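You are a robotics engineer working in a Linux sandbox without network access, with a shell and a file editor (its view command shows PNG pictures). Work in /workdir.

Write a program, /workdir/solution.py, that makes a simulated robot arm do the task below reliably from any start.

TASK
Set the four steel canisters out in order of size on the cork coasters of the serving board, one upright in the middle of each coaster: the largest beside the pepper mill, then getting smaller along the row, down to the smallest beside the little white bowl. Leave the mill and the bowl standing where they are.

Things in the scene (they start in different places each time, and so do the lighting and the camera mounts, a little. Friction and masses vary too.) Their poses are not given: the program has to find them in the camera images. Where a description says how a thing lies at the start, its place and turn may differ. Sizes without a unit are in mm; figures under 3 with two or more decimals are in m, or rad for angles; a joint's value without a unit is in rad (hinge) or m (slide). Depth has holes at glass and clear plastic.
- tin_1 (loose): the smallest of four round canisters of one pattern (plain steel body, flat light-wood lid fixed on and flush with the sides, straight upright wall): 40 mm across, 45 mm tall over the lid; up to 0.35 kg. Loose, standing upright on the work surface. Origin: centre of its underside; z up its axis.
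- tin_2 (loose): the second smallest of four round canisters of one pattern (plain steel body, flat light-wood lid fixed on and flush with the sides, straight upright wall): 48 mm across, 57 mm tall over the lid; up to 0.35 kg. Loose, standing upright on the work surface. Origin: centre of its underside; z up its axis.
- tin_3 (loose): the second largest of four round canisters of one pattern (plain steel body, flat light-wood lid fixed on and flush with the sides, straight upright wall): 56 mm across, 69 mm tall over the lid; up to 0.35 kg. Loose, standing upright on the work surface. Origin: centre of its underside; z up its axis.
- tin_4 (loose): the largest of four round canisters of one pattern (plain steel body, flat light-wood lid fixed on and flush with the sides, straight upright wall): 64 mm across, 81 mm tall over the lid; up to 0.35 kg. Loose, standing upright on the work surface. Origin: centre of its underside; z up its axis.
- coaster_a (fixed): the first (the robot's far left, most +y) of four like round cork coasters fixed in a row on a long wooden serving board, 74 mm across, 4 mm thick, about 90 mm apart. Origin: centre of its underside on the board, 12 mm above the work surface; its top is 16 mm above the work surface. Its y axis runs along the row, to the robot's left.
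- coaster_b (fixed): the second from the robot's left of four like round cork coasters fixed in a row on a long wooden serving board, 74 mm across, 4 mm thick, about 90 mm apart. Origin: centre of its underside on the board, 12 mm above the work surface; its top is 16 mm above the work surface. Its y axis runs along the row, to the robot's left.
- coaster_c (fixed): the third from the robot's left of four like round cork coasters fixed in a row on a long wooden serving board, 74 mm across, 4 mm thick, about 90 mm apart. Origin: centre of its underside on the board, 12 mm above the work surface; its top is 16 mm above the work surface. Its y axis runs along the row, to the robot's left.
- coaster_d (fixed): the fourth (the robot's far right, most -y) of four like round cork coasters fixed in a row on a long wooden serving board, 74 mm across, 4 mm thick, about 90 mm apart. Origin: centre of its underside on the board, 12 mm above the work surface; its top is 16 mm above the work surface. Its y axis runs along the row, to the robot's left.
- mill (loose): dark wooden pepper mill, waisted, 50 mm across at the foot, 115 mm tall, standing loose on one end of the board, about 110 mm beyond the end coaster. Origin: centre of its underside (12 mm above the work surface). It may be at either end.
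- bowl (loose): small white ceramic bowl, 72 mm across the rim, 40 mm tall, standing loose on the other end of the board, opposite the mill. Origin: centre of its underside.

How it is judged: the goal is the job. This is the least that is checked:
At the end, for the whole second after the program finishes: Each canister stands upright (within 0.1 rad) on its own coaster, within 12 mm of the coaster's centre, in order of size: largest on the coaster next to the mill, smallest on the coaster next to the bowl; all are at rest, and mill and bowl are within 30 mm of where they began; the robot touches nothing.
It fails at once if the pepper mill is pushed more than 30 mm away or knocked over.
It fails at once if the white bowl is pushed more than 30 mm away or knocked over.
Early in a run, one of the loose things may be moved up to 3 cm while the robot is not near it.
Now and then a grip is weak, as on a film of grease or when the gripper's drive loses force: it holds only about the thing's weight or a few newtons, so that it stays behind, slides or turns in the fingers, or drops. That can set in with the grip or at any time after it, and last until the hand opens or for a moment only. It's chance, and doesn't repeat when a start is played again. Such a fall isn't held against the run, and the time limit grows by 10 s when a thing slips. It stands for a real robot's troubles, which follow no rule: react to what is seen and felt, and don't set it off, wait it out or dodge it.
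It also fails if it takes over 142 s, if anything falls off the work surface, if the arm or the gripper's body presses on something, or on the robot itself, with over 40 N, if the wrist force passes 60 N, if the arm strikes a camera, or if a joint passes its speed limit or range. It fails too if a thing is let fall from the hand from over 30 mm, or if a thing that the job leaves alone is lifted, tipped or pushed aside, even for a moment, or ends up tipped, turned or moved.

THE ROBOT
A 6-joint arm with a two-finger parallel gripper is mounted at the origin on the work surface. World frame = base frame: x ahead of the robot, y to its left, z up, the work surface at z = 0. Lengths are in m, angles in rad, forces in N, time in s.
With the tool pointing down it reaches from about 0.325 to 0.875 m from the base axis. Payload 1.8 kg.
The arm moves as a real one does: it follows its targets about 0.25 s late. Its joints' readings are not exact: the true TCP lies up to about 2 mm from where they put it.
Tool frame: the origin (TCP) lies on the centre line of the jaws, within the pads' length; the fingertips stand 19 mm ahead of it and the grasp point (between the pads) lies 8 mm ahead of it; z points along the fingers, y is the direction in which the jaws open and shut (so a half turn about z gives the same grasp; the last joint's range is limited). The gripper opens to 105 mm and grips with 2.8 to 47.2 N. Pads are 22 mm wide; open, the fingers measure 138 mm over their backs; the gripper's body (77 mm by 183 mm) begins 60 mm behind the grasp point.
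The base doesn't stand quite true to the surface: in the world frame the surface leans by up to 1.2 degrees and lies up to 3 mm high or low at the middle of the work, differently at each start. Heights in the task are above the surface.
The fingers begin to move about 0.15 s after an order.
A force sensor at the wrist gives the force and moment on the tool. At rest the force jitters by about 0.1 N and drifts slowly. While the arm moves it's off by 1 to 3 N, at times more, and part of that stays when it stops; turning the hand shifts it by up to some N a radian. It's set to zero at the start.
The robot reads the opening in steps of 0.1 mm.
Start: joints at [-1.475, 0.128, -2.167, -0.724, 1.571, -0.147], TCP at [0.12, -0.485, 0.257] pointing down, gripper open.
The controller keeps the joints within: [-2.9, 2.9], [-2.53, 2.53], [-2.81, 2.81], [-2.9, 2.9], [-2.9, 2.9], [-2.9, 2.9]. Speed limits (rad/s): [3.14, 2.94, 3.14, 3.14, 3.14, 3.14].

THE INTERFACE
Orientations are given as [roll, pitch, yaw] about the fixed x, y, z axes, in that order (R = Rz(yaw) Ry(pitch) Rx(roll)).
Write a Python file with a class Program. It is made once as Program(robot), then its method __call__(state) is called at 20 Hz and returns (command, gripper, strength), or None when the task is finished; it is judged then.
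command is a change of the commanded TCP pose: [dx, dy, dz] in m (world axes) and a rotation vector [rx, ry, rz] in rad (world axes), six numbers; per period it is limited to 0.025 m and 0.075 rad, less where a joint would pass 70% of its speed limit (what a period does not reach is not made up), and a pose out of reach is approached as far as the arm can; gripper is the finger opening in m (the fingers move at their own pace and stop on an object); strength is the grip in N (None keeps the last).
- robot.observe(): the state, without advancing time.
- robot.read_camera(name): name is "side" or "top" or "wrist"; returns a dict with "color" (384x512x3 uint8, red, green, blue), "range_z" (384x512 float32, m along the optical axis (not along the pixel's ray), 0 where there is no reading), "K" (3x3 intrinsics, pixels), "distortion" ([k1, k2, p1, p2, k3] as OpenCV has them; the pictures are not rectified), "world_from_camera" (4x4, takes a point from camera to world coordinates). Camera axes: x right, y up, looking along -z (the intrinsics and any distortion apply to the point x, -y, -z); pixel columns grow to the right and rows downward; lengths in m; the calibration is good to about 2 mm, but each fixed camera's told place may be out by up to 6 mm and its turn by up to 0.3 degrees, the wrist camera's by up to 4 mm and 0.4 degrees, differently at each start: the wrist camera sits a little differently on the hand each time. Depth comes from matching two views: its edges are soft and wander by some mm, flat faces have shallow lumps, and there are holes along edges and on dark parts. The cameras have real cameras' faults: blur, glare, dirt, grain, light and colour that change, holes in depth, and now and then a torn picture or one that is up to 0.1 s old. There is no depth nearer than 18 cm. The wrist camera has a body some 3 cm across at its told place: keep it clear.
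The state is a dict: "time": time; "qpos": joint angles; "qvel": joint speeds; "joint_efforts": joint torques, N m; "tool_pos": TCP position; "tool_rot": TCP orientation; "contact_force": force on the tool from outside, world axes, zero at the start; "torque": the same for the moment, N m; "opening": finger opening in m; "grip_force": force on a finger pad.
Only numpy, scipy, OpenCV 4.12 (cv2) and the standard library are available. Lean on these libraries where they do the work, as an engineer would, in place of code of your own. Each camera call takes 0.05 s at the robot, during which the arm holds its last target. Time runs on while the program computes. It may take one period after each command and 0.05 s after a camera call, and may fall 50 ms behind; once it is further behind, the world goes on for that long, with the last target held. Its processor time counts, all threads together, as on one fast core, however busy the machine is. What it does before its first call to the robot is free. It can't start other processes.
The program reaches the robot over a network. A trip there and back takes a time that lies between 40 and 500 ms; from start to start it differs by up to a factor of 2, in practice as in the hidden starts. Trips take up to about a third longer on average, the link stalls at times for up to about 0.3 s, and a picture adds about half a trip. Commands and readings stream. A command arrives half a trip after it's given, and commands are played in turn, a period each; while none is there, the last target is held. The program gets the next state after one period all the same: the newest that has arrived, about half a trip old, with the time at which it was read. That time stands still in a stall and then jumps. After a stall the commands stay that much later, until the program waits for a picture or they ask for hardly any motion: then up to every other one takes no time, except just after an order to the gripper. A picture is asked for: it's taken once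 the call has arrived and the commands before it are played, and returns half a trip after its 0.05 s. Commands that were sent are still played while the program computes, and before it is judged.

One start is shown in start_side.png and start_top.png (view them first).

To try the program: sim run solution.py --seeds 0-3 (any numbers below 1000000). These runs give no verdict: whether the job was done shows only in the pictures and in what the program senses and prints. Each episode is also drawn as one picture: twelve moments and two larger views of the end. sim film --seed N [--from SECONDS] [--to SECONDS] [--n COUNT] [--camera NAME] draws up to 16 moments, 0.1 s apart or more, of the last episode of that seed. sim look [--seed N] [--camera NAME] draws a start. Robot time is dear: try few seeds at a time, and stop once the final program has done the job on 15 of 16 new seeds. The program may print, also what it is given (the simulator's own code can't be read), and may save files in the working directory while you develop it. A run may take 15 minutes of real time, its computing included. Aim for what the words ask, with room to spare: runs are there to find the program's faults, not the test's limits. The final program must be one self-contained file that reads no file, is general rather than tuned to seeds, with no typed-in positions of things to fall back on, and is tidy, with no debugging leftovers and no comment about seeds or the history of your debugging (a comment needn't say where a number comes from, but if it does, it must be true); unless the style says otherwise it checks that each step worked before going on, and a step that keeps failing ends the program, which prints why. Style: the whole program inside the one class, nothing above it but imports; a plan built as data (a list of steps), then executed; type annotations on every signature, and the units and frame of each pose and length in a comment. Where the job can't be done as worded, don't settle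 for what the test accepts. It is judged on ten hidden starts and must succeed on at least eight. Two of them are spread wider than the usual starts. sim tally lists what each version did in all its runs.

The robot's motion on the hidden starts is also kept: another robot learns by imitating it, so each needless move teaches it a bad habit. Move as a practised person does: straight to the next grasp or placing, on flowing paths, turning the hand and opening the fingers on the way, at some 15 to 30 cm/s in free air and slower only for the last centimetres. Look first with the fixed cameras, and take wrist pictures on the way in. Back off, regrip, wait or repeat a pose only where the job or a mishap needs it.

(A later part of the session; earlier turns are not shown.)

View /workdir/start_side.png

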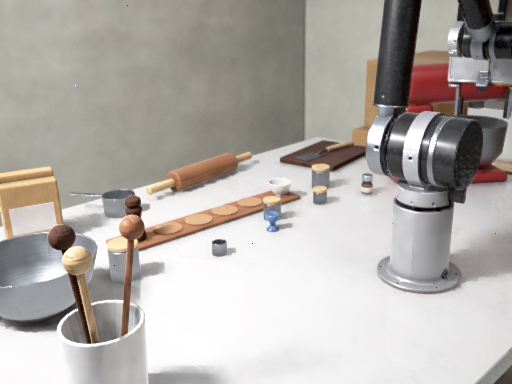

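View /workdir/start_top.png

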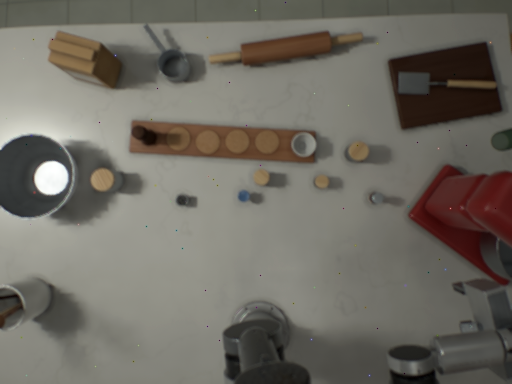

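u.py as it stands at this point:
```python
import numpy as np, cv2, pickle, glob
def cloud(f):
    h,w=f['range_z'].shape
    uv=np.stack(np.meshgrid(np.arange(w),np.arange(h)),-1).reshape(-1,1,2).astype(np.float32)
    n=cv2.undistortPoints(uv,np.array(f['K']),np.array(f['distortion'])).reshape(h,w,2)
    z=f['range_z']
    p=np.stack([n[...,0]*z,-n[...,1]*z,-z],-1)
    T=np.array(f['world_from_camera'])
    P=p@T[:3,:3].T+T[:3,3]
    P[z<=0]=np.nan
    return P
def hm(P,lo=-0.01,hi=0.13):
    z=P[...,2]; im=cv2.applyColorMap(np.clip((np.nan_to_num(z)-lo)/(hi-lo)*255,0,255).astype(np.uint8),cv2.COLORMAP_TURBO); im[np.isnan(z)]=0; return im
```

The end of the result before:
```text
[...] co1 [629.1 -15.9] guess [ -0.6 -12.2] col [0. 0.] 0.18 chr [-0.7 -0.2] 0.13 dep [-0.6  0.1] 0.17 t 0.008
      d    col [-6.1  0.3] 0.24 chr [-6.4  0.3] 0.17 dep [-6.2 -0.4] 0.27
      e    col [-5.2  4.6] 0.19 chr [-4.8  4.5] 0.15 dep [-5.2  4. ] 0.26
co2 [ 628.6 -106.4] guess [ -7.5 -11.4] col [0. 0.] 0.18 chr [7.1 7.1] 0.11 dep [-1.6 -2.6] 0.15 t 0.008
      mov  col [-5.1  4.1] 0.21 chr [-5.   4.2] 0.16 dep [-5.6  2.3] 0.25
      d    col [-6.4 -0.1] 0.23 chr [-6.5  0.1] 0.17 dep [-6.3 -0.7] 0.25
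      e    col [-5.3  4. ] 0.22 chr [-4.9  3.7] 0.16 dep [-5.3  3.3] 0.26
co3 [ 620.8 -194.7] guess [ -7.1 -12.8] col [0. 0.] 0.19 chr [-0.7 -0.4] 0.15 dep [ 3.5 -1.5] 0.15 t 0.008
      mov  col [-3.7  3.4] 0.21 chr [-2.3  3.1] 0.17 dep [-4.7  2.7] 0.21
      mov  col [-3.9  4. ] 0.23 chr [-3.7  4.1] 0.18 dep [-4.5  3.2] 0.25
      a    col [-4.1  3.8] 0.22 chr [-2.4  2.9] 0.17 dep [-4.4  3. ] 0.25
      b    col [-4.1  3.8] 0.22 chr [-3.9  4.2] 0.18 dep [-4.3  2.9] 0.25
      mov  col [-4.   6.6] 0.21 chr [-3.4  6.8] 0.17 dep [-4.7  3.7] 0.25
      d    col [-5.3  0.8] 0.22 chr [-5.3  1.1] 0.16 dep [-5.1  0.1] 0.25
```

```bash
cd /workdir; cat > solution.py <<'E'
from collections import Counter, deque
from dataclasses import dataclass, field
from typing import Any, Callable, Generator, Optional

import cv2
import numpy as np
from scipy import ndimage
from scipy.spatial import ConvexHull
from scipy.spatial.transform import Rotation


class Program:
    """Sets four canisters out on their coasters, from the largest by the mill to the smallest.

    Units: lengths in m, angles in rad, forces in N, times in s.
    Frames: "xy" and "z" are in the world frame; a "height" is measured up from the work surface.
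    A "pose" is [x, y, z, yaw, lean] of the TCP in the world frame: the tool points at the
    surface, is turned by yaw about the surface's normal, and leans about its own jaw axis.
    A "chart" is a grid of heights over world xy, NaN where nothing was seen.
    """

    Steps = Generator[tuple, None, Any]  # yields one (command, gripper, strength) a period

    # The things, m.
    TIN_SIZES = ((0.064, 0.081), (0.056, 0.069), (0.048, 0.057), (0.040, 0.045))  # across, tall
    COASTER_RADIUS = 0.037
    COASTER_PITCH = 0.090
    COASTER_TOP = 0.016  # height
    BOARD_TOP = 0.012  # height

    # The hand, m in the tool frame.
    TIP_AHEAD = 0.019
    GRASP_AHEAD = 0.008
    BODY_BEHIND = 0.052
    BODY_HALF = (0.0385, 0.0915)
    FINGER_HALF_WIDTH = 0.013
    FINGER_THICKNESS = 0.0165
    CAMERA_BOX = (0.035, 0.092, 0.003, 0.044)  # x from, to, y from, to
    CAMERA_BEHIND = 0.114
    MAX_OPENING = 0.105
    JAW_ROOM = 0.028  # opening beyond a canister's width on the way in
    RELEASE_ROOM = 0.020  # the same on the way out
    GRIP = 18.0  # N

    # Motion.
    PERIOD = 0.05  # s
    SPEED = 0.28  # m/s in free air
    ACCELERATION = 0.7  # m/s^2
    POSE_SCALE = np.array([1.0, 1.0, 1.0, 0.26, 0.35])  # m of path per m, or per rad, of a pose
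    MIN_REACH = 0.36  # m from the base axis, kept by paths
    WRIST_RANGE = 2.5  # rad of the last joint, either way, that plans may use
    SIDE_ROOM = 0.028  # m kept beside things in passing
    TOP_ROOM = 0.025  # m kept above things in passing
    TOUCH = 4.0  # N that count as contact

    # The charts: world xy of the first cell and the cell size, m; the number of cells.
    CHART_ORIGIN = np.array([-0.10, -0.85])
    CELL = 0.004
    CHART_SHAPE = (275, 425)

    MAX_FAILURES = 4  # of the steps for one canister

    class Mishap(Exception):
        """A step found that it had not worked."""

    @dataclass
    class Tin:
        """A canister and its coaster."""

        name: str
        radius: float  # m
        tall: float  # m
        xy: Optional[np.ndarray] = None  # m, world: centre of the lid
        floor: float = 0.0  # m: height of what it stands on
        coaster: Optional[np.ndarray] = None  # m, world xy
        placed: bool = False
        in_hand: np.ndarray = field(default_factory=np.zeros(2).copy)  # m, tool xy of the lid
        hang: float = 0.0  # m from the TCP down to the underside, while it is held

    @dataclass
    class View:
        """One picture, with its pixels placed in the world."""

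        frame: dict
        points: np.ndarray  # m, world, per pixel; NaN without depth
        plane: np.ndarray  # the surface as this picture has it: z = plane . [x, y, 1], m, world
        height: np.ndarray  # m above that plane, per pixel

    def __init__(self, robot: Any) -> None:
        self.robot = robot
        self.tins = [self.Tin(f"{across * 1000:.0f} mm canister", across / 2, tall)
                     for across, tall in self.TIN_SIZES]
        self.rays: dict[str, np.ndarray] = {}  # per camera: each pixel's point at 1 m, camera frame
        self.plane = np.zeros(3)  # the surface: z = plane . [x, y, 1], m, world
        self.top_chart = np.zeros(self.CHART_SHAPE, np.float32)  # from the top camera
        self.near_chart = np.zeros(self.CHART_SHAPE, np.float32)  # from the last look at a grasp
        self.state: dict = {}
        self.pose = np.zeros(5)  # as commanded
        self.rotation = Rotation.identity()  # as commanded, world from tool
        self.tilt = np.zeros(3)  # rad, world rotation vector: from the z axis to the normal in use
        self.opening = self.MAX_OPENING  # m, as commanded
        self.held: Optional[Program.Tin] = None
        self.commands = self.execute(self.make_plan())

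    def __call__(self, state: dict) -> Optional[tuple]:
        if not self.state:
            self.pose = np.r_[state["tool_pos"], state["tool_rot"][2], 0.0]
            self.rotation = Rotation.from_euler("xyz", state["tool_rot"])
        self.state = state
        return next(self.commands, None)

    # ------------------------------------------------------------------ the plan

    def make_plan(self) -> list[tuple]:
        """The job as a list of (step, canister)."""
        plan = [("survey", None)]
        for tin in self.tins:
            plan += [("pick", tin), ("place", tin)]
        return plan + [("withdraw", None)]

    def execute(self, plan: list[tuple]) -> Steps:
        """Runs the steps in turn; after a mishap the canister is searched for and fetched again."""
        queue = deque(plan)
        failures: Counter = Counter()
        while queue:
            step, tin = queue.popleft()
            try:
                yield from getattr(self, step)(tin)
            except self.Mishap as mishap:
                subject = tin.name if tin else "scene"
                print(f"{self.state['time']:.1f} s: {step} ({subject}): {mishap}")
                failures[subject] += 1
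                if failures[subject] >= self.MAX_FAILURES:
                    print(f"Giving up: {step} ({subject}) keeps failing.")
                    return
                if tin is None:
                    queue.appendleft((step, None))
                else:
                    rest = [entry for entry in queue if entry[1] is not tin]
                    queue = deque([("search", tin), ("pick", tin), ("place", tin)] + rest)
        print(f"{self.state['time']:.1f} s: all four canisters stand on their coasters.")

    # ------------------------------------------------------------------ the steps

    def survey(self, _: None) -> Steps:
        """Finds the surface, the coasters and the canisters with the top camera."""
        view = self.look("top")
        self.plane = view.plane
        chart, warmth = self.update_top_chart(view)
        for tin, xy in zip(self.tins, self.find_coasters(view, chart)):
            tin.coaster = xy
            tin.xy = self.find_upright(tin, chart, warmth)
            if tin.xy is None:
                raise self.Mishap(f"the {tin.name} is not to be seen")
        yield from ()

    def pick(self, tin: Tin) -> Steps:
        """Goes to a standing canister, corrects the aim from the wrist, and grips it."""
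        lid = tin.floor + tin.tall  # height
        grasp = lid - min(0.4 * tin.tall, 0.026) + self.GRASP_AHEAD  # height of the TCP
        opening = 2 * tin.radius + self.JAW_ROOM
        hand = self.hand_outline(opening)
        others = self.without(self.top_chart, tin.xy, tin.radius)
        yaw = self.choose_yaw(others, tin.xy, grasp, hand)
        yield from self.travel(self.pose_at(tin.xy, lid + 0.050, yaw), 0.030, opening)

        view = self.look_down()
        xy, score = self.fit_disc(view, tin.xy, lid, tin.radius, 0.045, colour=True, depth=True)
        if score < 0.3:
            raise self.Mishap("it is not where it was seen")
        tin.xy = xy
        self.near_chart = self.without(self.make_chart(view, view.height), xy, tin.radius)
        self.top_chart = others
        if self.clearance(self.near_chart, xy, grasp, np.array([yaw]), hand)[0] < 0.006:
            yaw = self.choose_yaw(self.obstacles(), xy, grasp, hand)
            if self.clearance(self.near_chart, xy, grasp, np.array([yaw]), hand)[0] < 0.002:
                raise self.Mishap("there is no room for the fingers")

        goal = self.pose_at(xy, grasp, yaw)
        if (yield from self.descend(goal, lid + 0.036 - grasp, 0.13, 2 * self.TOUCH)):
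            raise self.Mishap("the hand met something on the way down")
        yield from self.settle(0.006)
        yield from self.grip(tin)
        tin.hang = grasp - tin.floor
        tin.in_hand, score = self.lid_in_hand(tin, self.look("wrist"))
        if score < 0.12:
            tin.in_hand = np.zeros(2)

    def place(self, tin: Tin) -> Steps:
        """Carries the held canister to its coaster, sets it down by feel, lets go and checks it."""
        seat = self.COASTER_TOP + tin.hang  # height of the TCP
        opening = 2 * tin.radius + self.RELEASE_ROOM
        yaw = self.choose_yaw(self.obstacles(), tin.coaster, seat, self.hand_outline(opening))
        offset = self.tool_to_world(tin.in_hand, yaw)  # m, world xy
        yield from self.travel(self.pose_at(tin.coaster - offset, seat + 0.028, yaw), 0.022)

        view = self.look_down()
        xy, score = self.fit_disc(view, tin.coaster, self.COASTER_TOP, self.COASTER_RADIUS, 0.022,
                                  colour=False, depth=True)
        if score > 0.05:
            tin.coaster = xy
        self.lid_in_hand(tin, view)
        goal = self.pose_at(tin.coaster - offset, seat - 0.001, yaw)
        yield from self.set_down(goal, 0.012, 0.07)
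        yield from self.release(opening)

        tin.xy, tin.floor = tin.coaster, self.COASTER_TOP
        xy, score = self.fit_disc(self.look("wrist"), tin.coaster, tin.floor + tin.tall, tin.radius,
                                  0.015, colour=True, depth=False)
        if score < 0.12 or np.linalg.norm(xy - tin.coaster) > 0.007:
            raise self.Mishap("it does not stand in the middle of its coaster")
        tin.placed = True
        self.draw(self.top_chart, tin.xy, tin.radius, tin.floor + tin.tall)

    def withdraw(self, _: None) -> Steps:
        """Lifts the hand clear of the finished row."""
        yield from self.rise(0.15)

    def search(self, tin: Tin) -> Steps:
        self.held = None
        yield from self.rise(0.2)
        view = self.look("wrist")
        self.look("top")
        chart = self.make_chart(view, view.height)
        warmth = self.make_chart(view, self.warmth(view))
        xy = self.find_upright(tin, chart, warmth)
        if xy is None:
            raise self.Mishap("not found")
        tin.xy, tin.floor = xy, 0.0
        self.draw(self.top_chart, tin.xy, tin.radius, tin.floor + tin.tall)

    # ------------------------------------------------------------------ the fingers

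    def grip(self, tin: Tin) -> Steps:
        """Closes on a canister, and meanwhile looks whether anything else has moved."""
        self.opening = 2 * tin.radius - 0.016
        yield self.command(self.pose)
        chart, warmth = self.update_top_chart(self.look("top"))
        for other in self.tins:
            if other is not tin and not other.placed:
                xy = self.find_upright(other, chart, warmth)
                if xy is not None:
                    other.xy = xy
        before = np.inf
        for _ in range(30):
            yield self.command(self.pose)
            width = self.state["opening"]
            if abs(width - before) < 0.0004 and abs(width - 2 * tin.radius) < 0.004:
                self.held = tin
                return
            before = width
        raise self.Mishap(f"the fingers closed to {width * 1000:.0f} mm")

    def release(self, opening: float) -> Steps:
        """Opens the fingers to `opening` (m) and waits until they are nearly there."""
        self.held, self.opening = None, opening
        for _ in range(30):
            yield self.command(self.pose)
            if self.state["opening"] > opening - 0.012:
                return
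        raise self.Mishap("the fingers do not open")

    def check_hold(self) -> None:
        """Raises a mishap if the canister that should be in the hand has gone."""
        if self.held and self.state["opening"] < 2 * self.held.radius - 0.006:
            raise self.Mishap("it slipped out of the fingers")

    # ------------------------------------------------------------------ moving

    def command(self, pose: np.ndarray) -> tuple:
        """The command that takes the arm's target to `pose` in this period."""
        level = np.array([self.plane[1], -self.plane[0], 0.0])
        self.tilt += np.clip(level - self.tilt, -0.001, 0.001)
        rotation = Rotation.from_rotvec(self.tilt) * Rotation.from_euler("xyz", [np.pi, pose[4], pose[3]])
        change = np.r_[pose[:3] - self.pose[:3], (rotation * self.rotation.inv()).as_rotvec()]
        self.pose, self.rotation = pose.copy(), rotation
        return change, self.opening, self.GRIP

    def timed(self, corners: list, rounding: float, speed: float, first: float, last: float) -> np.ndarray:
        """One pose a period along a line through the poses `corners`, rounded over `rounding` (m).

        The speed starts at `first`, stays under `speed` and ends at `last` (m/s).
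        """
        corners = np.array(corners) * self.POSE_SCALE
        along = np.r_[0, np.cumsum(np.linalg.norm(np.diff(corners, axis=0), axis=1) + 1e-6)]
        stations, spacing = np.linspace(0, along[-1], int(along[-1] / 0.001) + 3, retstep=True)
        line = np.column_stack([np.interp(stations, along, column) for column in corners.T])
        sigma = min(rounding / spacing, len(line) / 4)
        pad = len(line) - 1
        line = np.pad(line, ((pad, pad), (0, 0)), "reflect", reflect_type="odd")
        line = ndimage.gaussian_filter1d(line, sigma, axis=0)[pad:-pad]
        lengths = np.linalg.norm(np.diff(line, axis=0), axis=1) + 1e-9
        along = np.r_[0, np.cumsum(lengths)]
        speeds = np.minimum.reduce([np.full(len(along), speed),
                                    np.sqrt(first ** 2 + 2 * self.ACCELERATION * along),
                                    np.sqrt(last ** 2 + 1.2 * self.ACCELERATION * (along[-1] - along))])
        times = np.r_[0, np.cumsum(2 * lengths / (speeds[1:] + speeds[:-1]))]
        ticks = np.linspace(0, times[-1], int(np.ceil(times[-1] / self.PERIOD)) + 1)[1:]
        return np.column_stack([np.interp(ticks, times, column) for column in line.T]) / self.POSE_SCALE

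    def travel(self, goal: np.ndarray, drop: float, opening: Optional[float] = None) -> Steps:
        """Moves up, across and at least `drop` (m) down to the pose `goal`, clear of all things.

        The fingers go to `opening` (m) once the hand is on its way.
        """
        start = self.pose.copy()
        widest = max(self.state["opening"], opening or 0.0)
        corners = self.route(goal, drop, self.hand_outline(widest, self.held))
        poses = self.timed(corners, 0.020, self.SPEED, 0.0, 0.10)
        for count, pose in enumerate(poses):
            if opening and (np.linalg.norm(pose[:2] - start[:2]) > 0.04 or count > len(poses) - 10):
                self.opening = opening
            yield self.command(pose)
            self.check_hold()

    def descend(self, goal: np.ndarray, lined_up: float, speed: float, force: float) -> Steps:
        """Lines up over the pose `goal` while still `lined_up` (m) above it, and goes straight down.

        Returns whether a rise of `force` (N) in the upward force stopped it.
        """
        above = goal + [0, 0, lined_up, 0, 0]
        if np.linalg.norm((goal - self.pose)[[0, 1, 3]] * self.POSE_SCALE[[0, 1, 3]]) > 0.015:
            above[2] = max(above[2], self.pose[2] - 0.005)
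        rest = self.state["contact_force"][2]
        for pose in self.timed([self.pose, above, goal], 0.005, speed, 0.06, 0.015):
            yield self.command(pose)
            self.check_hold()
            if self.state["contact_force"][2] - rest > force:
                yield self.stop_pressing()
                return True
        return False

    def set_down(self, goal: np.ndarray, lined_up: float, speed: float) -> Steps:
        """Lowers the held canister to the pose `goal`, or on from there, until it is felt to stand."""
        rest = self.state["contact_force"][2]
        if (yield from self.descend(goal, lined_up, speed, self.TOUCH)):
            return
        while self.pose[2] > goal[2] - 0.012:
            behind = self.state["tool_pos"][2] - self.pose[2]
            yield self.command(self.pose - [0, 0, 0.0006 if behind < 0.004 else 0.0, 0, 0])
            self.check_hold()
            if self.state["contact_force"][2] - rest > self.TOUCH:
                yield self.stop_pressing()
                return
            if behind >= 0.004 and np.abs(self.state["qvel"]).max() < 0.003:
                return

    def stop_pressing(self) -> tuple:
        """The command that brings the target back up to where the arm is."""
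        pose = self.pose.copy()
        pose[2] += np.clip(self.state["tool_pos"][2] - pose[2], 0.0, 0.024)
        return self.command(pose)

    def settle(self, within: float) -> Steps:
        """Waits until the arm is `within` (m) of its target."""
        for _ in range(40):
            if np.linalg.norm(self.state["tool_pos"] - self.pose[:3]) < within:
                return
            yield self.command(self.pose)
        raise self.Mishap("the arm does not reach its target")

    def rise(self, height: float) -> Steps:
        """Lifts the TCP straight up to `height` (m)."""
        goal = self.pose_at(self.pose[:2], height, self.pose[3])
        for pose in self.timed([self.pose, goal], 0.005, 0.2, 0.0, 0.0):
            yield self.command(pose)
        yield from self.settle(0.004)

    # ------------------------------------------------------------------ planning

    def surface(self, xy: np.ndarray) -> np.ndarray:
        """World z (m) of the work surface at world `xy` (m)."""
        return xy @ self.plane[:2] + self.plane[2]

    def pose_at(self, xy: np.ndarray, height: float, yaw: float, lean: float = 0.0) -> np.ndarray:
        """The pose with the TCP at world `xy` and at `height` (m)."""
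        return np.r_[xy, self.surface(xy) + height, yaw, lean]

    @staticmethod
    def tool_to_world(xy: np.ndarray, yaw: Any) -> np.ndarray:
        """Offsets `xy` (m) of the downward tool frame as world offsets; it is its own inverse."""
        cos, sin = np.cos(yaw), np.sin(yaw)
        return np.stack([xy[..., 0] * cos + xy[..., 1] * sin, xy[..., 0] * sin - xy[..., 1] * cos], -1)

    def hand_outline(self, opening: float, tin: Optional[Tin] = None) -> list[np.ndarray]:
        """Points on the underside of each part of the hand, and of a held canister.

        Each point is tool x, tool y and how far it is above the TCP, m.
        """
        def patch(x0: float, x1: float, y0: float, y1: float, above: float) -> np.ndarray:
            x, y = np.meshgrid(np.linspace(x0, x1, int((x1 - x0) / 0.02) + 2),
                               np.linspace(y0, y1, int((y1 - y0) / 0.02) + 2))
            return np.column_stack([x.ravel(), y.ravel(), np.full(x.size, above)])

        finger = patch(-self.FINGER_HALF_WIDTH, self.FINGER_HALF_WIDTH,
                       opening / 2, opening / 2 + self.FINGER_THICKNESS, -self.TIP_AHEAD)
        x, y = self.BODY_HALF
        parts = [np.vstack([finger, finger * [1, -1, 1]]), patch(-x, x, -y, y, self.BODY_BEHIND),
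                 patch(*self.CAMERA_BOX, self.CAMERA_BEHIND)]
        if tin:
            angles = np.linspace(0, 2 * np.pi, 12, endpoint=False)
            parts.append(np.column_stack([tin.radius * np.cos(angles), tin.radius * np.sin(angles),
                                          np.full(12, -tin.hang)]))
        return parts

    def clearance(self, chart: np.ndarray, xy: np.ndarray, height: float, yaws: np.ndarray,
                  hand: list[np.ndarray]) -> np.ndarray:
        """For each yaw, the least sideways gap (m) to the chart with the TCP at world `xy`, `height`."""
        gaps = []
        for part in hand:
            free = ~(chart > height + part[0, 2] - 0.006)
            distance = cv2.distanceTransform(free.astype(np.uint8), cv2.DIST_L2, 5) * self.CELL
            points = xy + self.tool_to_world(part[:, :2], yaws[:, None])
            gaps.append(self.sample(distance, points).min(axis=1) - self.CELL / 2)
        return np.min(gaps, axis=0)

    def choose_yaw(self, chart: np.ndarray, xy: np.ndarray, height: float, hand: list[np.ndarray]) -> float:
        """The yaw that leaves the hand room at world `xy`, `height` (m) with the least turning."""
        yaws = self.pose[3] + np.radians(np.arange(-180, 181, 5))
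        last_joint = np.arctan2(xy[1], xy[0]) - yaws
        usable = np.abs(last_joint) < self.WRIST_RANGE
        yaws, last_joint = yaws[usable], last_joint[usable]
        lack = np.clip(1 - self.clearance(chart, xy, height, yaws, hand) / 0.028, 0, None)
        cost = 8 * lack ** 2 + np.abs(yaws - self.pose[3]) + 0.05 * last_joint ** 2
        return float(yaws[np.argmin(cost)])

    def route(self, goal: np.ndarray, drop: float, hand: list[np.ndarray]) -> list:
        """Corner poses of a short, low way from the present pose to `drop` (m) above `goal`, and down."""
        start = self.pose
        u = np.linspace(0, 1, 33)
        chord = goal[:2] - start[:2]
        bows = np.array([0, -0.1, 0.1, -0.2, 0.2, -0.35, 0.35])  # sideways, as shares of the chord
        early, late = (grid.reshape(-1, 1) for grid in np.meshgrid(bows, bows))
        aside = 3 * u * (1 - u) * (early * (1 - u) + late * u)
        xy = start[:2] + u[:, None] * chord + aside[..., None] * [-chord[1], chord[0]]
        nearest = min(self.MIN_REACH, np.linalg.norm(start[:2]), np.linalg.norm(goal[:2]))
        xy *= np.maximum(1, nearest / np.linalg.norm(xy, axis=-1, keepdims=True))
        turn = start[3:] + u[:, None] * (goal[3:] - start[3:])

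        reach = round(self.SIDE_ROOM / self.CELL)
        padded = cv2.dilate(self.obstacles(), cv2.getStructuringElement(cv2.MORPH_ELLIPSE, (2 * reach + 1,) * 2))
        outline = np.vstack(hand)
        points = xy[:, :, None] + self.tool_to_world(outline[:, :2], turn[:, :1])
        lowest = (self.sample(padded, points) - outline[:, 2]).max(axis=-1) + self.TOP_ROOM + self.surface(xy)
        lowest[:, 0] = np.maximum(lowest[:, 0], start[2])
        lowest[:, -1] = np.maximum(lowest[:, -1], goal[2] + drop)

        routes = []
        for track, floor in zip(xy, lowest):
            hull = ConvexHull(np.column_stack([np.r_[u, 0, 1], np.r_[floor, -1, -1]]))
            ridge = np.sort(hull.vertices[hull.vertices < len(u)])
            z = np.interp(u, u[ridge], floor[ridge])
            corners = np.vstack([start, np.column_stack([track, z, turn]), goal])
            length = np.linalg.norm(np.diff(corners[:, :3], axis=0), axis=1).sum()
            routes.append((length + z.mean(), corners))
        return list(routes[int(np.argmin([cost for cost, _ in routes]))][1])

    # ------------------------------------------------------------------ charts

    def cells(self, xy: np.ndarray) -> np.ndarray:
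        """World `xy` (m) as fractional (row, column) of a chart."""
        return (xy - self.CHART_ORIGIN) / self.CELL

    def sample(self, chart: np.ndarray, xy: np.ndarray) -> np.ndarray:
        """The chart's values at world `xy` (m)."""
        return ndimage.map_coordinates(chart, np.moveaxis(self.cells(xy), -1, 0), order=1, mode="nearest")

    def draw(self, chart: np.ndarray, xy: np.ndarray, radius: float, height: float) -> None:
        """Sets a disc of `radius` about world `xy` to `height` (m)."""
        centre = np.round(self.cells(xy)[::-1] * 16).astype(int)
        cv2.circle(chart, tuple(centre.tolist()), round(radius / self.CELL * 16), float(height), -1, shift=4)

    def without(self, chart: np.ndarray, xy: np.ndarray, radius: float) -> np.ndarray:
        """The chart less the canister of `radius` at world `xy` (m) and its blurred rim."""
        chart = np.nan_to_num(chart)
        self.draw(chart, xy, radius + 0.011, 0.0)
        return chart

    def obstacles(self) -> np.ndarray:
        """All that either camera has seen standing, as one chart."""
        return np.maximum(self.top_chart, self.near_chart)

    def make_chart(self, view: View, values: np.ndarray) -> np.ndarray:
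        """For each cell the greatest of the per-pixel `values` that fall in it."""
        seen = np.isfinite(values) & np.isfinite(view.height)
        rows, columns = np.round(self.cells(view.points[seen, :2])).astype(int).T
        inside = (rows >= 0) & (rows < self.CHART_SHAPE[0]) & (columns >= 0) & (columns < self.CHART_SHAPE[1])
        chart = np.full(self.CHART_SHAPE, -np.inf, np.float32)
        np.maximum.at(chart.ravel(), (rows * self.CHART_SHAPE[1] + columns)[inside],
                      values[seen][inside].astype(np.float32))
        return np.where(np.isfinite(chart), chart, np.float32(np.nan))

    def update_top_chart(self, view: View) -> tuple[np.ndarray, np.ndarray]:
        """Takes in a top picture less the robot; returns its own charts of height and of warmth."""
        tcp = np.asarray(self.state["tool_pos"], np.float32)
        x, y = view.points[..., 0], view.points[..., 1]
        share = np.clip((x * tcp[0] + y * tcp[1]) / (tcp[:2] @ tcp[:2]), 0, 1)
        from_arm = np.hypot(x - share * tcp[0], y - share * tcp[1])
        robot = ((from_arm < 0.12) & (view.height > 0.16) | (from_arm < 0.25) & (view.height > 0.40)
                 | (np.hypot(x - tcp[0], y - tcp[1]) < 0.12) & (view.points[..., 2] > tcp[2] - 0.03)
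                 | (np.hypot(x, y) < 0.2))
        view.height[cv2.dilate(robot.astype(np.uint8), np.ones((9, 9), np.uint8)) > 0] = np.nan
        chart = self.make_chart(view, view.height)
        self.top_chart = np.where(np.isnan(chart), self.top_chart, chart)
        return chart, self.make_chart(view, self.warmth(view))

    # ------------------------------------------------------------------ seeing

    def look(self, camera: str) -> View:
        """Takes a picture and finds the work surface in it."""
        frame = self.robot.read_camera(camera)
        self.state = self.robot.observe()
        depth = np.where(frame["range_z"] > 0, frame["range_z"], np.float32(np.nan))
        if camera not in self.rays:
            pixels = np.indices(depth.shape, np.float32)[::-1].reshape(2, -1).T.copy()
            xy = cv2.undistortPoints(pixels, np.array(frame["K"]), np.array(frame["distortion"]))[:, 0]
            self.rays[camera] = np.dstack([xy[:, 0].reshape(depth.shape), -xy[:, 1].reshape(depth.shape),
                                           -np.ones_like(depth)])
        points = cv2.transform(self.rays[camera] * depth[..., None], np.array(frame["world_from_camera"])[:3])

        some = points[::5, ::5].reshape(-1, 3).astype(float)
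        some = some[(np.abs(some[:, 2] - self.surface(some[:, :2])) < 0.025)
                    & (np.linalg.norm(some[:, :2], axis=1) < 0.85)]
        plane = self.plane.copy()
        if len(some) > 200:
            terms = np.column_stack([some[:, :2], np.ones(len(some))])
            plane[2] += np.percentile(some[:, 2] - terms @ plane, 35)
            for band in (0.006, 0.005, 0.004, 0.003, 0.003, 0.003):
                on = np.abs(some[:, 2] - terms @ plane) < band
                plane = np.linalg.lstsq(terms[on], some[on, 2], rcond=None)[0]
        height = cv2.transform(points, np.array([[-plane[0], -plane[1], 1, -plane[2]]]))
        return self.View(frame, points, plane, height)

    def look_down(self) -> View:
        """A wrist picture on the way down, which also sets the level of the surface.

        A stale picture shows the surface too low, so a level that is new must be seen twice.
        """
        for _ in range(3):
            view = self.look("wrist")
            shift = view.plane @ np.r_[self.pose[:2], 1] - self.surface(self.pose[:2])  # m
            self.plane[2] += shift
            if abs(shift) < 0.0025:
                break
        return view

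    @staticmethod
    def warmth(view: View) -> np.ndarray:
        """Per pixel, the log of red over blue beyond the work surface's: high on wood, low on steel."""
        colour = view.frame["color"].astype(np.float32) + 8
        warmth = np.log(colour[..., 0] / colour[..., 2])
        return warmth - np.median(warmth[::4, ::4][np.abs(view.height[::4, ::4]) < 0.004])

    def find_upright(self, tin: Tin, chart: np.ndarray, warmth: np.ndarray) -> Optional[np.ndarray]:
        """World xy (m) of a free-standing wooden disc of the size and height of the canister's lid."""
        def share(mask: np.ndarray, kernel: np.ndarray) -> np.ndarray:
            return cv2.filter2D(mask.astype(np.float32), -1, kernel.astype(np.float32) / kernel.sum())

        distance = np.hypot(*np.mgrid[-13:14, -13:14]) * self.CELL
        disc = distance < tin.radius - 0.002
        ring = (distance > tin.radius + 0.004) & (distance < tin.radius + 0.012)
        level = np.abs(chart - tin.floor - tin.tall) < 0.006
        score = (share(level * np.where(warmth > 0.08, 1.0, 0.6), disc)
                 - 2 * share(chart > tin.floor + tin.tall - 0.012, ring))
        score = cv2.GaussianBlur(score, (0, 0), 0.8)
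        if score.max() < 0.5:
            return None
        return self.CHART_ORIGIN + self.summit(score) * self.CELL

    def find_coasters(self, view: View, chart: np.ndarray) -> list[np.ndarray]:
        """World xy (m) of the four coasters, from the mill's end of the board to the bowl's."""
        heights = ndimage.median_filter(np.nan_to_num(chart), 3)
        flat = ((heights > self.BOARD_TOP - 0.005) & (heights < self.COASTER_TOP + 0.006)).astype(np.uint8)
        flat = cv2.morphologyEx(flat, cv2.MORPH_OPEN, np.ones((3, 3), np.uint8))
        boards = []
        for contour in cv2.findContours(flat, cv2.RETR_EXTERNAL, cv2.CHAIN_APPROX_SIMPLE)[0]:
            box = self.CHART_ORIGIN + cv2.boxPoints(cv2.minAreaRect(contour))[:, ::-1] * self.CELL
            sides = np.diff(box[:3], axis=0)
            lengths = np.linalg.norm(sides, axis=1)
            if lengths.max() > 4 * self.COASTER_PITCH and 0.06 < lengths.min() < 0.15:
                boards.append((cv2.contourArea(contour), box.mean(axis=0), sides[lengths.argmax()] / lengths.max()))
        if not boards:
            raise self.Mishap("the serving board is not to be seen")
        _, middle, row = boards[int(np.argmax([board[0] for board in boards]))]

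        # The mill and the bowl stand 110 mm beyond the end coasters; the mill is darker and taller.
        brightness = view.frame["color"].mean(axis=2)
        ends = []
        for sign in (1, -1):
            end = middle + sign * row * (1.5 * self.COASTER_PITCH + 0.110)
            offset = view.points[..., :2] - end
            there = (np.abs(offset @ row) < 0.08) & (np.abs(offset @ [-row[1], row[0]]) < 0.04) & (view.height > 0.025)
            if there.sum() < 20:
                ends.append((0.0, 0.0, end))
                continue
            xy = view.points[there, :2].mean(axis=0)
            ends.append((np.percentile(view.height[there], 90), np.median(brightness[there]), xy))
        (height_a, bright_a, xy_a), (height_b, bright_b, xy_b) = ends
        if (bright_a - bright_b) / 100 + (height_b - height_a) / 0.07 < 0:
            row = -row
        middle = middle + row * (((xy_a + xy_b) / 2 - middle) @ row)
        return [self.fit_disc(view, middle + row * self.COASTER_PITCH * place, self.COASTER_TOP,
                              self.COASTER_RADIUS, 0.022, colour=True, depth=True)[0]
                for place in (-1.5, -0.5, 0.5, 1.5)]

    def lid_in_hand(self, tin: Tin, view: View) -> tuple[np.ndarray, float]:
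        """Where the wrist camera sees the held canister's lid (m, tool xy), and how clearly."""
        tcp = np.asarray(self.state["tool_pos"])
        height = tcp[2] - view.plane @ np.r_[tcp[:2], 1] - tin.hang + tin.tall
        xy, score = self.fit_disc(view, tcp[:2], height, tin.radius, 0.012, colour=True, depth=False)
        return self.tool_to_world(xy - tcp[:2], self.pose[3]), score

    def fit_disc(self, view: View, guess: np.ndarray, height: float, radius: float, reach: float,
                 colour: bool, depth: bool) -> tuple[np.ndarray, float]:
        """Finds a level disc of `radius` at `height` within `reach` of world xy `guess` (m).

        The picture is redrawn as seen from straight above, at 1 mm a pixel, and its edges in colour,
        in depth or in both are matched with a ring. Returns world xy (m) and the match's strength.
        """
        pixel = 0.001
        half = round((radius + 0.005) / pixel)
        size = 2 * (half + round(reach / pixel)) + 1
        corner = guess - size // 2 * pixel
        camera = np.array(view.frame["world_from_camera"])
        world_from_patch = np.array([[pixel, 0, corner[0]], [0, pixel, corner[1]],
                                     [*view.plane[:2] * pixel, view.plane @ np.r_[corner, 1] + height]])
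        world_from_patch[:, 2] -= camera[:3, 3]
        ray_from_patch = np.diag([1, -1, -1]) @ camera[:3, :3].T @ world_from_patch
        maps = cv2.initUndistortRectifyMap(np.array(view.frame["K"]), np.array(view.frame["distortion"]),
                                           np.linalg.inv(ray_from_patch), np.eye(3), (size, size), cv2.CV_32FC1)
        y, x = np.mgrid[-half:half + 1, -half:half + 1] * pixel
        angle = np.arctan2(y, x)
        ring = np.exp(-0.5 * ((np.hypot(x, y) - radius) / 0.0012) ** 2)
        edges, template = [], []
        if colour:
            red, green, blue = cv2.split(np.log(cv2.remap(view.frame["color"], *maps, cv2.INTER_LINEAR,
                                                          borderMode=cv2.BORDER_REPLICATE) + np.float32(8)))
            shades = cv2.GaussianBlur(np.dstack([3 * (red - blue), 3 * (red - green), 0.75 * green]), (0, 0), 1)
            gy, gx = np.gradient(shades, axis=(0, 1))
            soften = ((gx * gx + gy * gy).sum(axis=2) + 1e-4) ** -0.75
            edges += [(gx * gx - gy * gy).sum(axis=2) * soften, (2 * gx * gy).sum(axis=2) * soften]
            template += [np.cos(2 * angle), np.sin(2 * angle)]
        if depth:
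            step = 0.005 if height < 0.02 else 0.012  # m of the drop at the rim that is looked at
            above = cv2.remap(view.height, *maps, cv2.INTER_NEAREST, borderValue=np.nan) - np.float32(height)
            seen = above < 0.007
            weight = cv2.GaussianBlur(seen.astype(np.float32), (0, 0), 1.8)
            relief = cv2.GaussianBlur(np.where(seen, np.clip(above, -step, 0.002), 0) / (step + 0.002), (0, 0), 1.8)
            gy, gx = np.gradient(relief / np.maximum(weight, 1e-3))
            soften = (weight > 0.3) / np.sqrt(np.hypot(gx, gy) + 0.02)
            edges += [gx * soften, gy * soften]
            template += [-np.cos(angle), -np.sin(angle)]
        match = cv2.matchTemplate(np.dstack(edges).astype(np.float32),
                                  (np.dstack(template) * (ring / ring.sum())[..., None]).astype(np.float32), cv2.TM_CCORR)
        return corner + (self.summit(match)[::-1] + half) * pixel, float(match.max())

    @staticmethod
    def summit(score: np.ndarray) -> np.ndarray:
        """Fractional (row, column) of the highest peak of a score image."""
        labels, _ = ndimage.label(score >= score.max() - 0.1 * abs(score.max()))
        peak = labels == labels.flat[np.argmax(score)]
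        return np.array(ndimage.center_of_mass(np.where(peak, score - score[peak].min() + 1e-6, 0)))
E
cat > off.py <<'E'
from u import *
import time, importlib, solution
np.set_printoptions(precision=1,suppress=True,linewidth=200)
class Rb:
    def __init__(s,f,st): s.f=f; s.st=st
    def read_camera(s,c): return s.f
    def observe(s): return s.st
ims=[]
for fn in sorted(glob.glob('data/p0*')):
    d=pickle.load(open(fn,'rb'))
    for f in d['top'][:2]:
        p=solution.Program(Rb(f,d['st'])); t=time.process_time(); c=p(d['st']); t=time.process_time()-t
        print('%.3f'%t,[ (x.xy*1e3).round() for x in p.tins],[ (x.coaster*1e3).round() for x in p.tins])
    im=cv2.applyColorMap(np.clip(p.top_chart/0.15*255,0,255).astype(np.uint8),cv2.COLORMAP_TURBO); im=cv2.resize(im,None,fx=2,fy=2,interpolation=0)
    px=lambda xy:tuple((p.cells(xy)[::-1]*2+0.5).round().astype(int).tolist())
    for t in p.tins: cv2.circle(im,px(t.xy),int(t.radius*500),(255,255,255)); cv2.circle(im,px(t.coaster),18,(255,255,255)); cv2.line(im,px(t.xy),px(t.coaster),(200,200,200))
    t=p.tins[0]; t0=time.process_time(); r=p.route(p.pose_at(t.xy,0.13,-1.4),0.03,p.hand_outline(0.105)); print('route',time.process_time()-t0, max(q[2] for q in r))
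    for q in r: cv2.circle(im,px(q[:2]),1,(0,0,255))
    ims.append(im[::-1,::-1][40:,60:-20])
cv2.imwrite('a.png',np.vstack([np.hstack(ims[i:i+2]) for i in (0,2,4)]))
E
python3 off.py
```

View /workdir/a.png

```text
0.190 [array([429., 256.]), array([ 451., -138.]), array([494., 146.]), array([ 471., -235.])] [array([647.,  75.]), array([629., -16.]), array([ 628., -108.]), array([ 624., -196.])]
0.108 [array([427., 257.]), array([ 453., -137.]), array([496., 149.]), array([ 470., -234.])] [array([651.,  73.]), array([629., -16.]), array([ 626., -107.]), array([ 621., -195.])]
route 0.010614158999999956 0.25649195744302394
0.117 [array([417., 190.]), array([484., -41.]), array([ 408., -259.]), array([533.,  41.])] [array([687., -10.]), array([674.,  81.]), array([660., 169.]), array([648., 259.])]
0.107 [array([416., 189.]), array([484., -43.]), array([ 407., -258.]), array([532.,  42.])] [array([686., -11.]), array([676.,  81.]), array([659., 169.]), array([648., 258.])]
route 0.00789155599999991 0.2564674919241851
0.117 [array([ 396., -218.]), array([431., 129.]), array([517., 329.]), array([ 552., -278.])] [array([649., 150.]), array([647.,  65.]), array([656., -28.]), array([ 663., -117.])]
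0.111 [array([ 395., -217.]), array([432., 129.]), array([518., 330.]), array([ 552., -278.])] [array([639., 150.]), array([650.,  64.]), array([654., -28.]), array([ 661., -117.])]
route 0.008101955999999966 0.256368032694863
0.118 [array([ 525., -169.]), array([ 461., -339.]), array([552.,  73.]), array([411., 235.])] [array([ 635., -149.]), array([660., -67.]), array([670.,  28.]), array([682., 120.])]
0.110 [array([ 524., -171.]), array([ 460., -340.]), array([554.,  74.]), array([411., 234.])] [array([ 636., -148.]), array([660., -67.]), array([670.,  28.]), array([683., 119.])]
route 0.007782425999999898 0.2564432302259166
0.114 [array([ 538., -343.]), array([449., -25.]), array([490., 155.]), array([430., 406.])] [array([ 627., -126.]), array([638., -43.]), array([635.,  52.]), array([650., 137.])]
0.111 [array([ 539., -342.]), array([451., -26.]), array([491., 155.]), array([430., 406.])] [array([ 628., -127.]), array([639., -42.]), array([632.,  50.]), array([651., 138.])]
route 0.00792383600000024 0.256384430174099
0.117 [array([515., -43.]), array([ 348., -239.]), array([465., 143.]), array([542., 306.])] [array([643., 189.]), array([636.,  97.]), array([643.,   8.]), array([643., -76.])]
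0.116 [array([514., -44.]), array([ 348., -240.]), array([466., 142.]), array([544., 306.])] [array([642., 191.]), array([637.,  98.]), array([644.,   8.]), array([642., -77.])]
route 0.008005035999999688 0.2564518314479879
```

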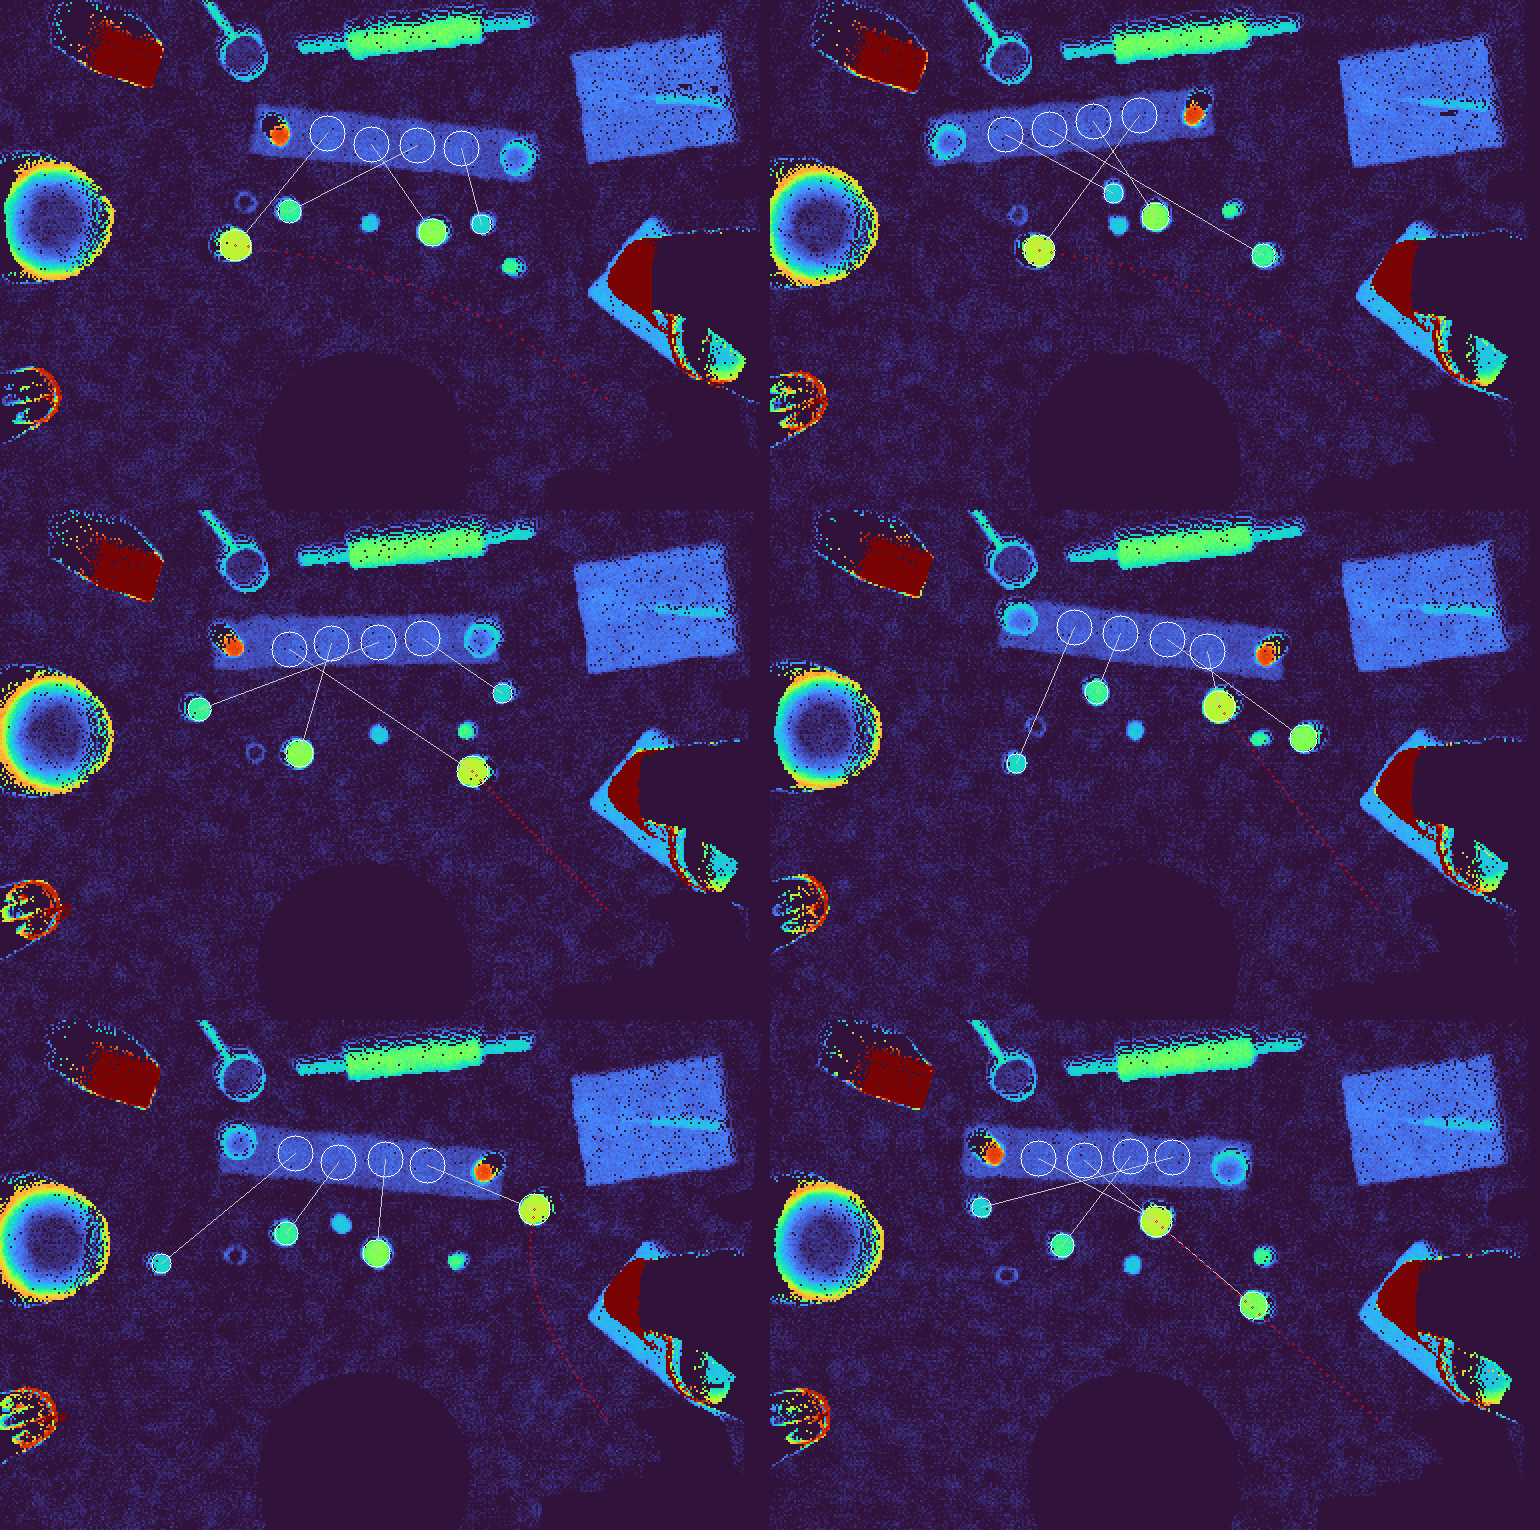

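```bash
cd /workdir; cat > devtail.py <<'E'


import pickle, time
Base = Program
class Program(Base):
    def __init__(s, robot):
        s.L=dict(ticks=[],pics=[],fits=[],events=[])
        super().__init__(robot)
    def __call__(s, st):
        try:
            c=super().__call__(st)
        except Exception:
            import traceback; print(traceback.format_exc()); c=None
        s.L['ticks'].append((st,s.pose.copy(),s.opening,s.held is not None))
        if c is None:
            fn='/workdir/data/r_%d.pkl'%time.time_ns(); pickle.dump(s.L,open(fn,'wb')); print('LOG',fn)
        return c
    def look(s,cam):
        v=super().look(cam); s.L['pics'].append((cam,v.frame,s.state,v.plane,s.pose.copy())); return v
    def fit_disc(s,view,guess,height,radius,reach,colour,depth):
        xy,sc=super().fit_disc(view,guess,height,radius,reach,colour,depth)
        s.L['fits'].append((len(s.L['pics'])-1,guess,height,radius,reach,colour,depth,xy,sc))
        if len(s.L['pics'])>1: print('   %.1f fit r%.0f h%.0f c%d d%d off %s score %.2f plane %.1f'%(s.state['time'],radius*1e3,height*1e3,colour,depth,((xy-guess)*1e3).round(1),sc,1e3*(view.plane@np.r_[xy,1])))
        return xy,sc
E
cat > dev.sh <<'E'
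cat solution.py devtail.py $2 > dev.py; sim run dev.py --seeds $1 2>&1 | tee -a runs.log
E
cat > show.py <<'E'
from u import *
import sys
d=pickle.load(open(sys.argv[1],'rb')); ims=[]
for i,(cam,f,st,pl,pose) in enumerate(d['pics']):
    if cam!='wrist' and len(sys.argv)<3: continue
    im=np.ascontiguousarray(f['color'][...,::-1]); de=hm(cloud(f)-0,pl[2]+pl[:2]@pose[:2]-0.005,pl[2]+pl[:2]@pose[:2]+0.045)
    for j,g,h,r,re,c,dp,xy,sc in d['fits']:
        if j==i:
            a=np.linspace(0,6.28,40); q=xy+r*np.c_[np.cos(a),np.sin(a)]; Q=np.c_[q,q@pl[:2]+pl[2]+h]; T=f['world_from_camera']
            C=(Q-T[:3,3])@T[:3,:3]*[1,-1,-1]; uv=cv2.projectPoints(C,np.zeros(3),np.zeros(3),f['K'],np.array(f['distortion']))[0][:,0]
            if dp and not c: im=de
            for p in uv: cv2.circle(im,(int(round(p[0])),int(round(p[1]))),1,(0,0,255),-1)
    im=im[90:330,80:400].copy() if cam=='wrist' else cv2.resize(im,(320,240))
    cv2.putText(im,'%d t%.1f'%(i,st['time']),(3,15),0,0.5,(255,255,255)); ims.append(im)
while len(ims)%5: ims.append(ims[0]*0)
cv2.imwrite('a.png',np.vstack([np.hstack(ims[i:i+5]) for i in range(0,len(ims),5)]))
E
cat > ticks.py <<'E'
from u import *
import sys
np.set_printoptions(precision=1,suppress=True,linewidth=200,sign=' ')
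d=pickle.load(open(sys.argv[1],'rb')); a,b=map(float,sys.argv[2:4]); prev=None
for st,pose,op,held in d['ticks']:
    v=np.linalg.norm(st['tool_pos']-prev['tool_pos'])/max(st['time']-prev['time'],1e-3) if prev else 0; prev=st
    if a<=st['time']<=b: print('%.2f'%st['time'],pose[:3]*1e3,'%.2f %.2f'%(pose[3],pose[4]),st['tool_pos']*1e3,'v%.2f op %.0f %.1f g%.1f'%(v,op*1e3,st['opening']*1e3,st['grip_force']),st['contact_force'],int(held))
E
bash dev.sh 0-1
```

```text
seed 0: ran (29.36 s, 0.2 s of it while the program computed)
  peaks (forces smoothed over 0.04 s; joint_speed as a share of its limit): {'wrist_N': 13.3, 'joint_speed': 0.24}
  printed:
       2.7 fit r32 h81 c1 d1 off [-5.5 -1.3] score 0.61 plane 0.5
       4.2 fit r32 h83 c1 d0 off [-2.1 -3.4] score 0.37 plane 0.2
       5.3 fit r37 h16 c0 d1 off [-3.4  1.9] score 0.10 plane 0.7
       5.3 fit r32 h139 c1 d0 off [-12.   -4.1] score 0.27 plane 0.2
       6.8 fit r32 h97 c1 d0 off [3.3 0. ] score 0.28 plane 0.4
       8.5 fit r28 h69 c1 d1 off [-3.5 -0.5] score 0.60 plane -1.8
       9.9 fit r28 h70 c1 d0 off [-2.3 -2.6] score 0.42 plane -1.4
       12.1 fit r37 h16 c0 d1 off [-5.7  2. ] score 0.08 plane 1.2
       12.1 fit r28 h140 c1 d0 off [-3.3  1. ] score 0.24 plane 1.1
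       13.6 fit r28 h85 c1 d0 off [2.1 1.3] score 0.31 plane 1.3
       15.0 fit r24 h57 c1 d1 off [-6.4  1.7] score 0.46 plane 3.0
       16.5 fit r24 h58 c1 d0 off [-2.4 -1.3] score 0.40 plane 3.0
       17.6 fit r37 h16 c0 d1 off [-6.3  1.3] score 0.20 plane 2.2
       17.6 fit r24 h117 c1 d0 off [-12.    4.2] score 0.29 plane 2.5
       19.1 fit r24 h73 c1 d0 off [1.4 2.5] score 0.30 plane 2.3
       20.9 fit r20 h45 c1 d1 off [-6.5  1.1] score 0.46 plane 4.9
       22.7 fit r20 h46 c1 d0 off [-2.5 -1.2] score 0.36 plane 4.9
       24.6 fit r37 h16 c0 d1 off [-7.  2.] score 0.19 plane 3.2
       24.6 fit r20 h107 c1 d0 off [-9.6  3. ] score 0.33 plane 3.4
       26.6 fit r20 h61 c1 d0 off [0.5 0.8] score 0.36 plane 3.3
    28.0 s: all four canisters stand on their coasters.
    LOG /workdir/data/r_1799216378155356435.pkl
seed 1: ran (30.49 s, 0.15 s of it while the program computed)
  peaks (forces smoothed over 0.04 s; joint_speed as a share of its limit): {'wrist_N': 6.55, 'joint_speed': 0.35}
  printed:
       3.5 fit r32 h81 c1 d1 off [ 8.1 -3.3] score 0.61 plane 0.7
       5.0 fit r32 h83 c1 d0 off [ 1.8 -2.1] score 0.28 plane 0.0
       6.9 fit r37 h16 c0 d1 off [ 6.4 -4.1] score 0.18 plane -4.2
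       6.9 fit r32 h141 c1 d0 off [-6.4  7.2] score 0.26 plane -3.7
       8.2 fit r32 h97 c1 d0 off [0.  1.9] score 0.26 plane -4.3
       9.6 fit r28 h69 c1 d1 off [ 9.3 -4.7] score 0.58 plane -0.6
       11.1 fit r28 h71 c1 d0 off [ 1.9 -2. ] score 0.34 plane -0.9
       12.7 fit r37 h16 c0 d1 off [ 8.1 -3.6] score 0.13 plane -4.0
       12.7 fit r28 h139 c1 d0 off [-1.9  1.4] score 0.21 plane -3.8
       13.9 fit r28 h85 c1 d0 off [0.4 1.5] score 0.23 plane -4.2
       16.3 fit r24 h57 c1 d1 off [ 8.8 -8.6] score 0.66 plane 0.9
       17.7 fit r24 h59 c1 d0 off [ 1.6 -1.7] score 0.35 plane 0.7
       20.3 fit r37 h16 c0 d1 off [ 6.6 -3.2] score 0.12 plane -3.8
       20.3 fit r24 h127 c1 d0 off [-4.4 -2.5] score 0.22 plane -3.5
       21.6 fit r24 h73 c1 d0 off [1.3 1.8] score 0.24 plane -4.1
       23.4 fit r20 h45 c1 d1 off [ 8.5 -2.9] score 0.60 plane -1.6
       24.9 fit r20 h47 c1 d0 off [1.6 0.4] score 0.38 plane -1.9
       26.7 fit r37 h16 c0 d1 off [ 7.1 -3.8] score 0.16 plane -3.8
       26.7 fit r20 h109 c1 d0 off [-5.5 -4.8] score 0.29 plane -3.5
       28.0 fit r20 h61 c1 d0 off [0.3 3.5] score 0.29 plane -4.0
    29.1 s: all four canisters stand on their coasters.
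    LOG /workdir/data/r_1799216375181612418.pkl
seed 0 drawn, picture: /workdir/pics/film_11_0.png
seed 1 drawn, picture: /workdir/pics/film_11_1.png
2 run
```

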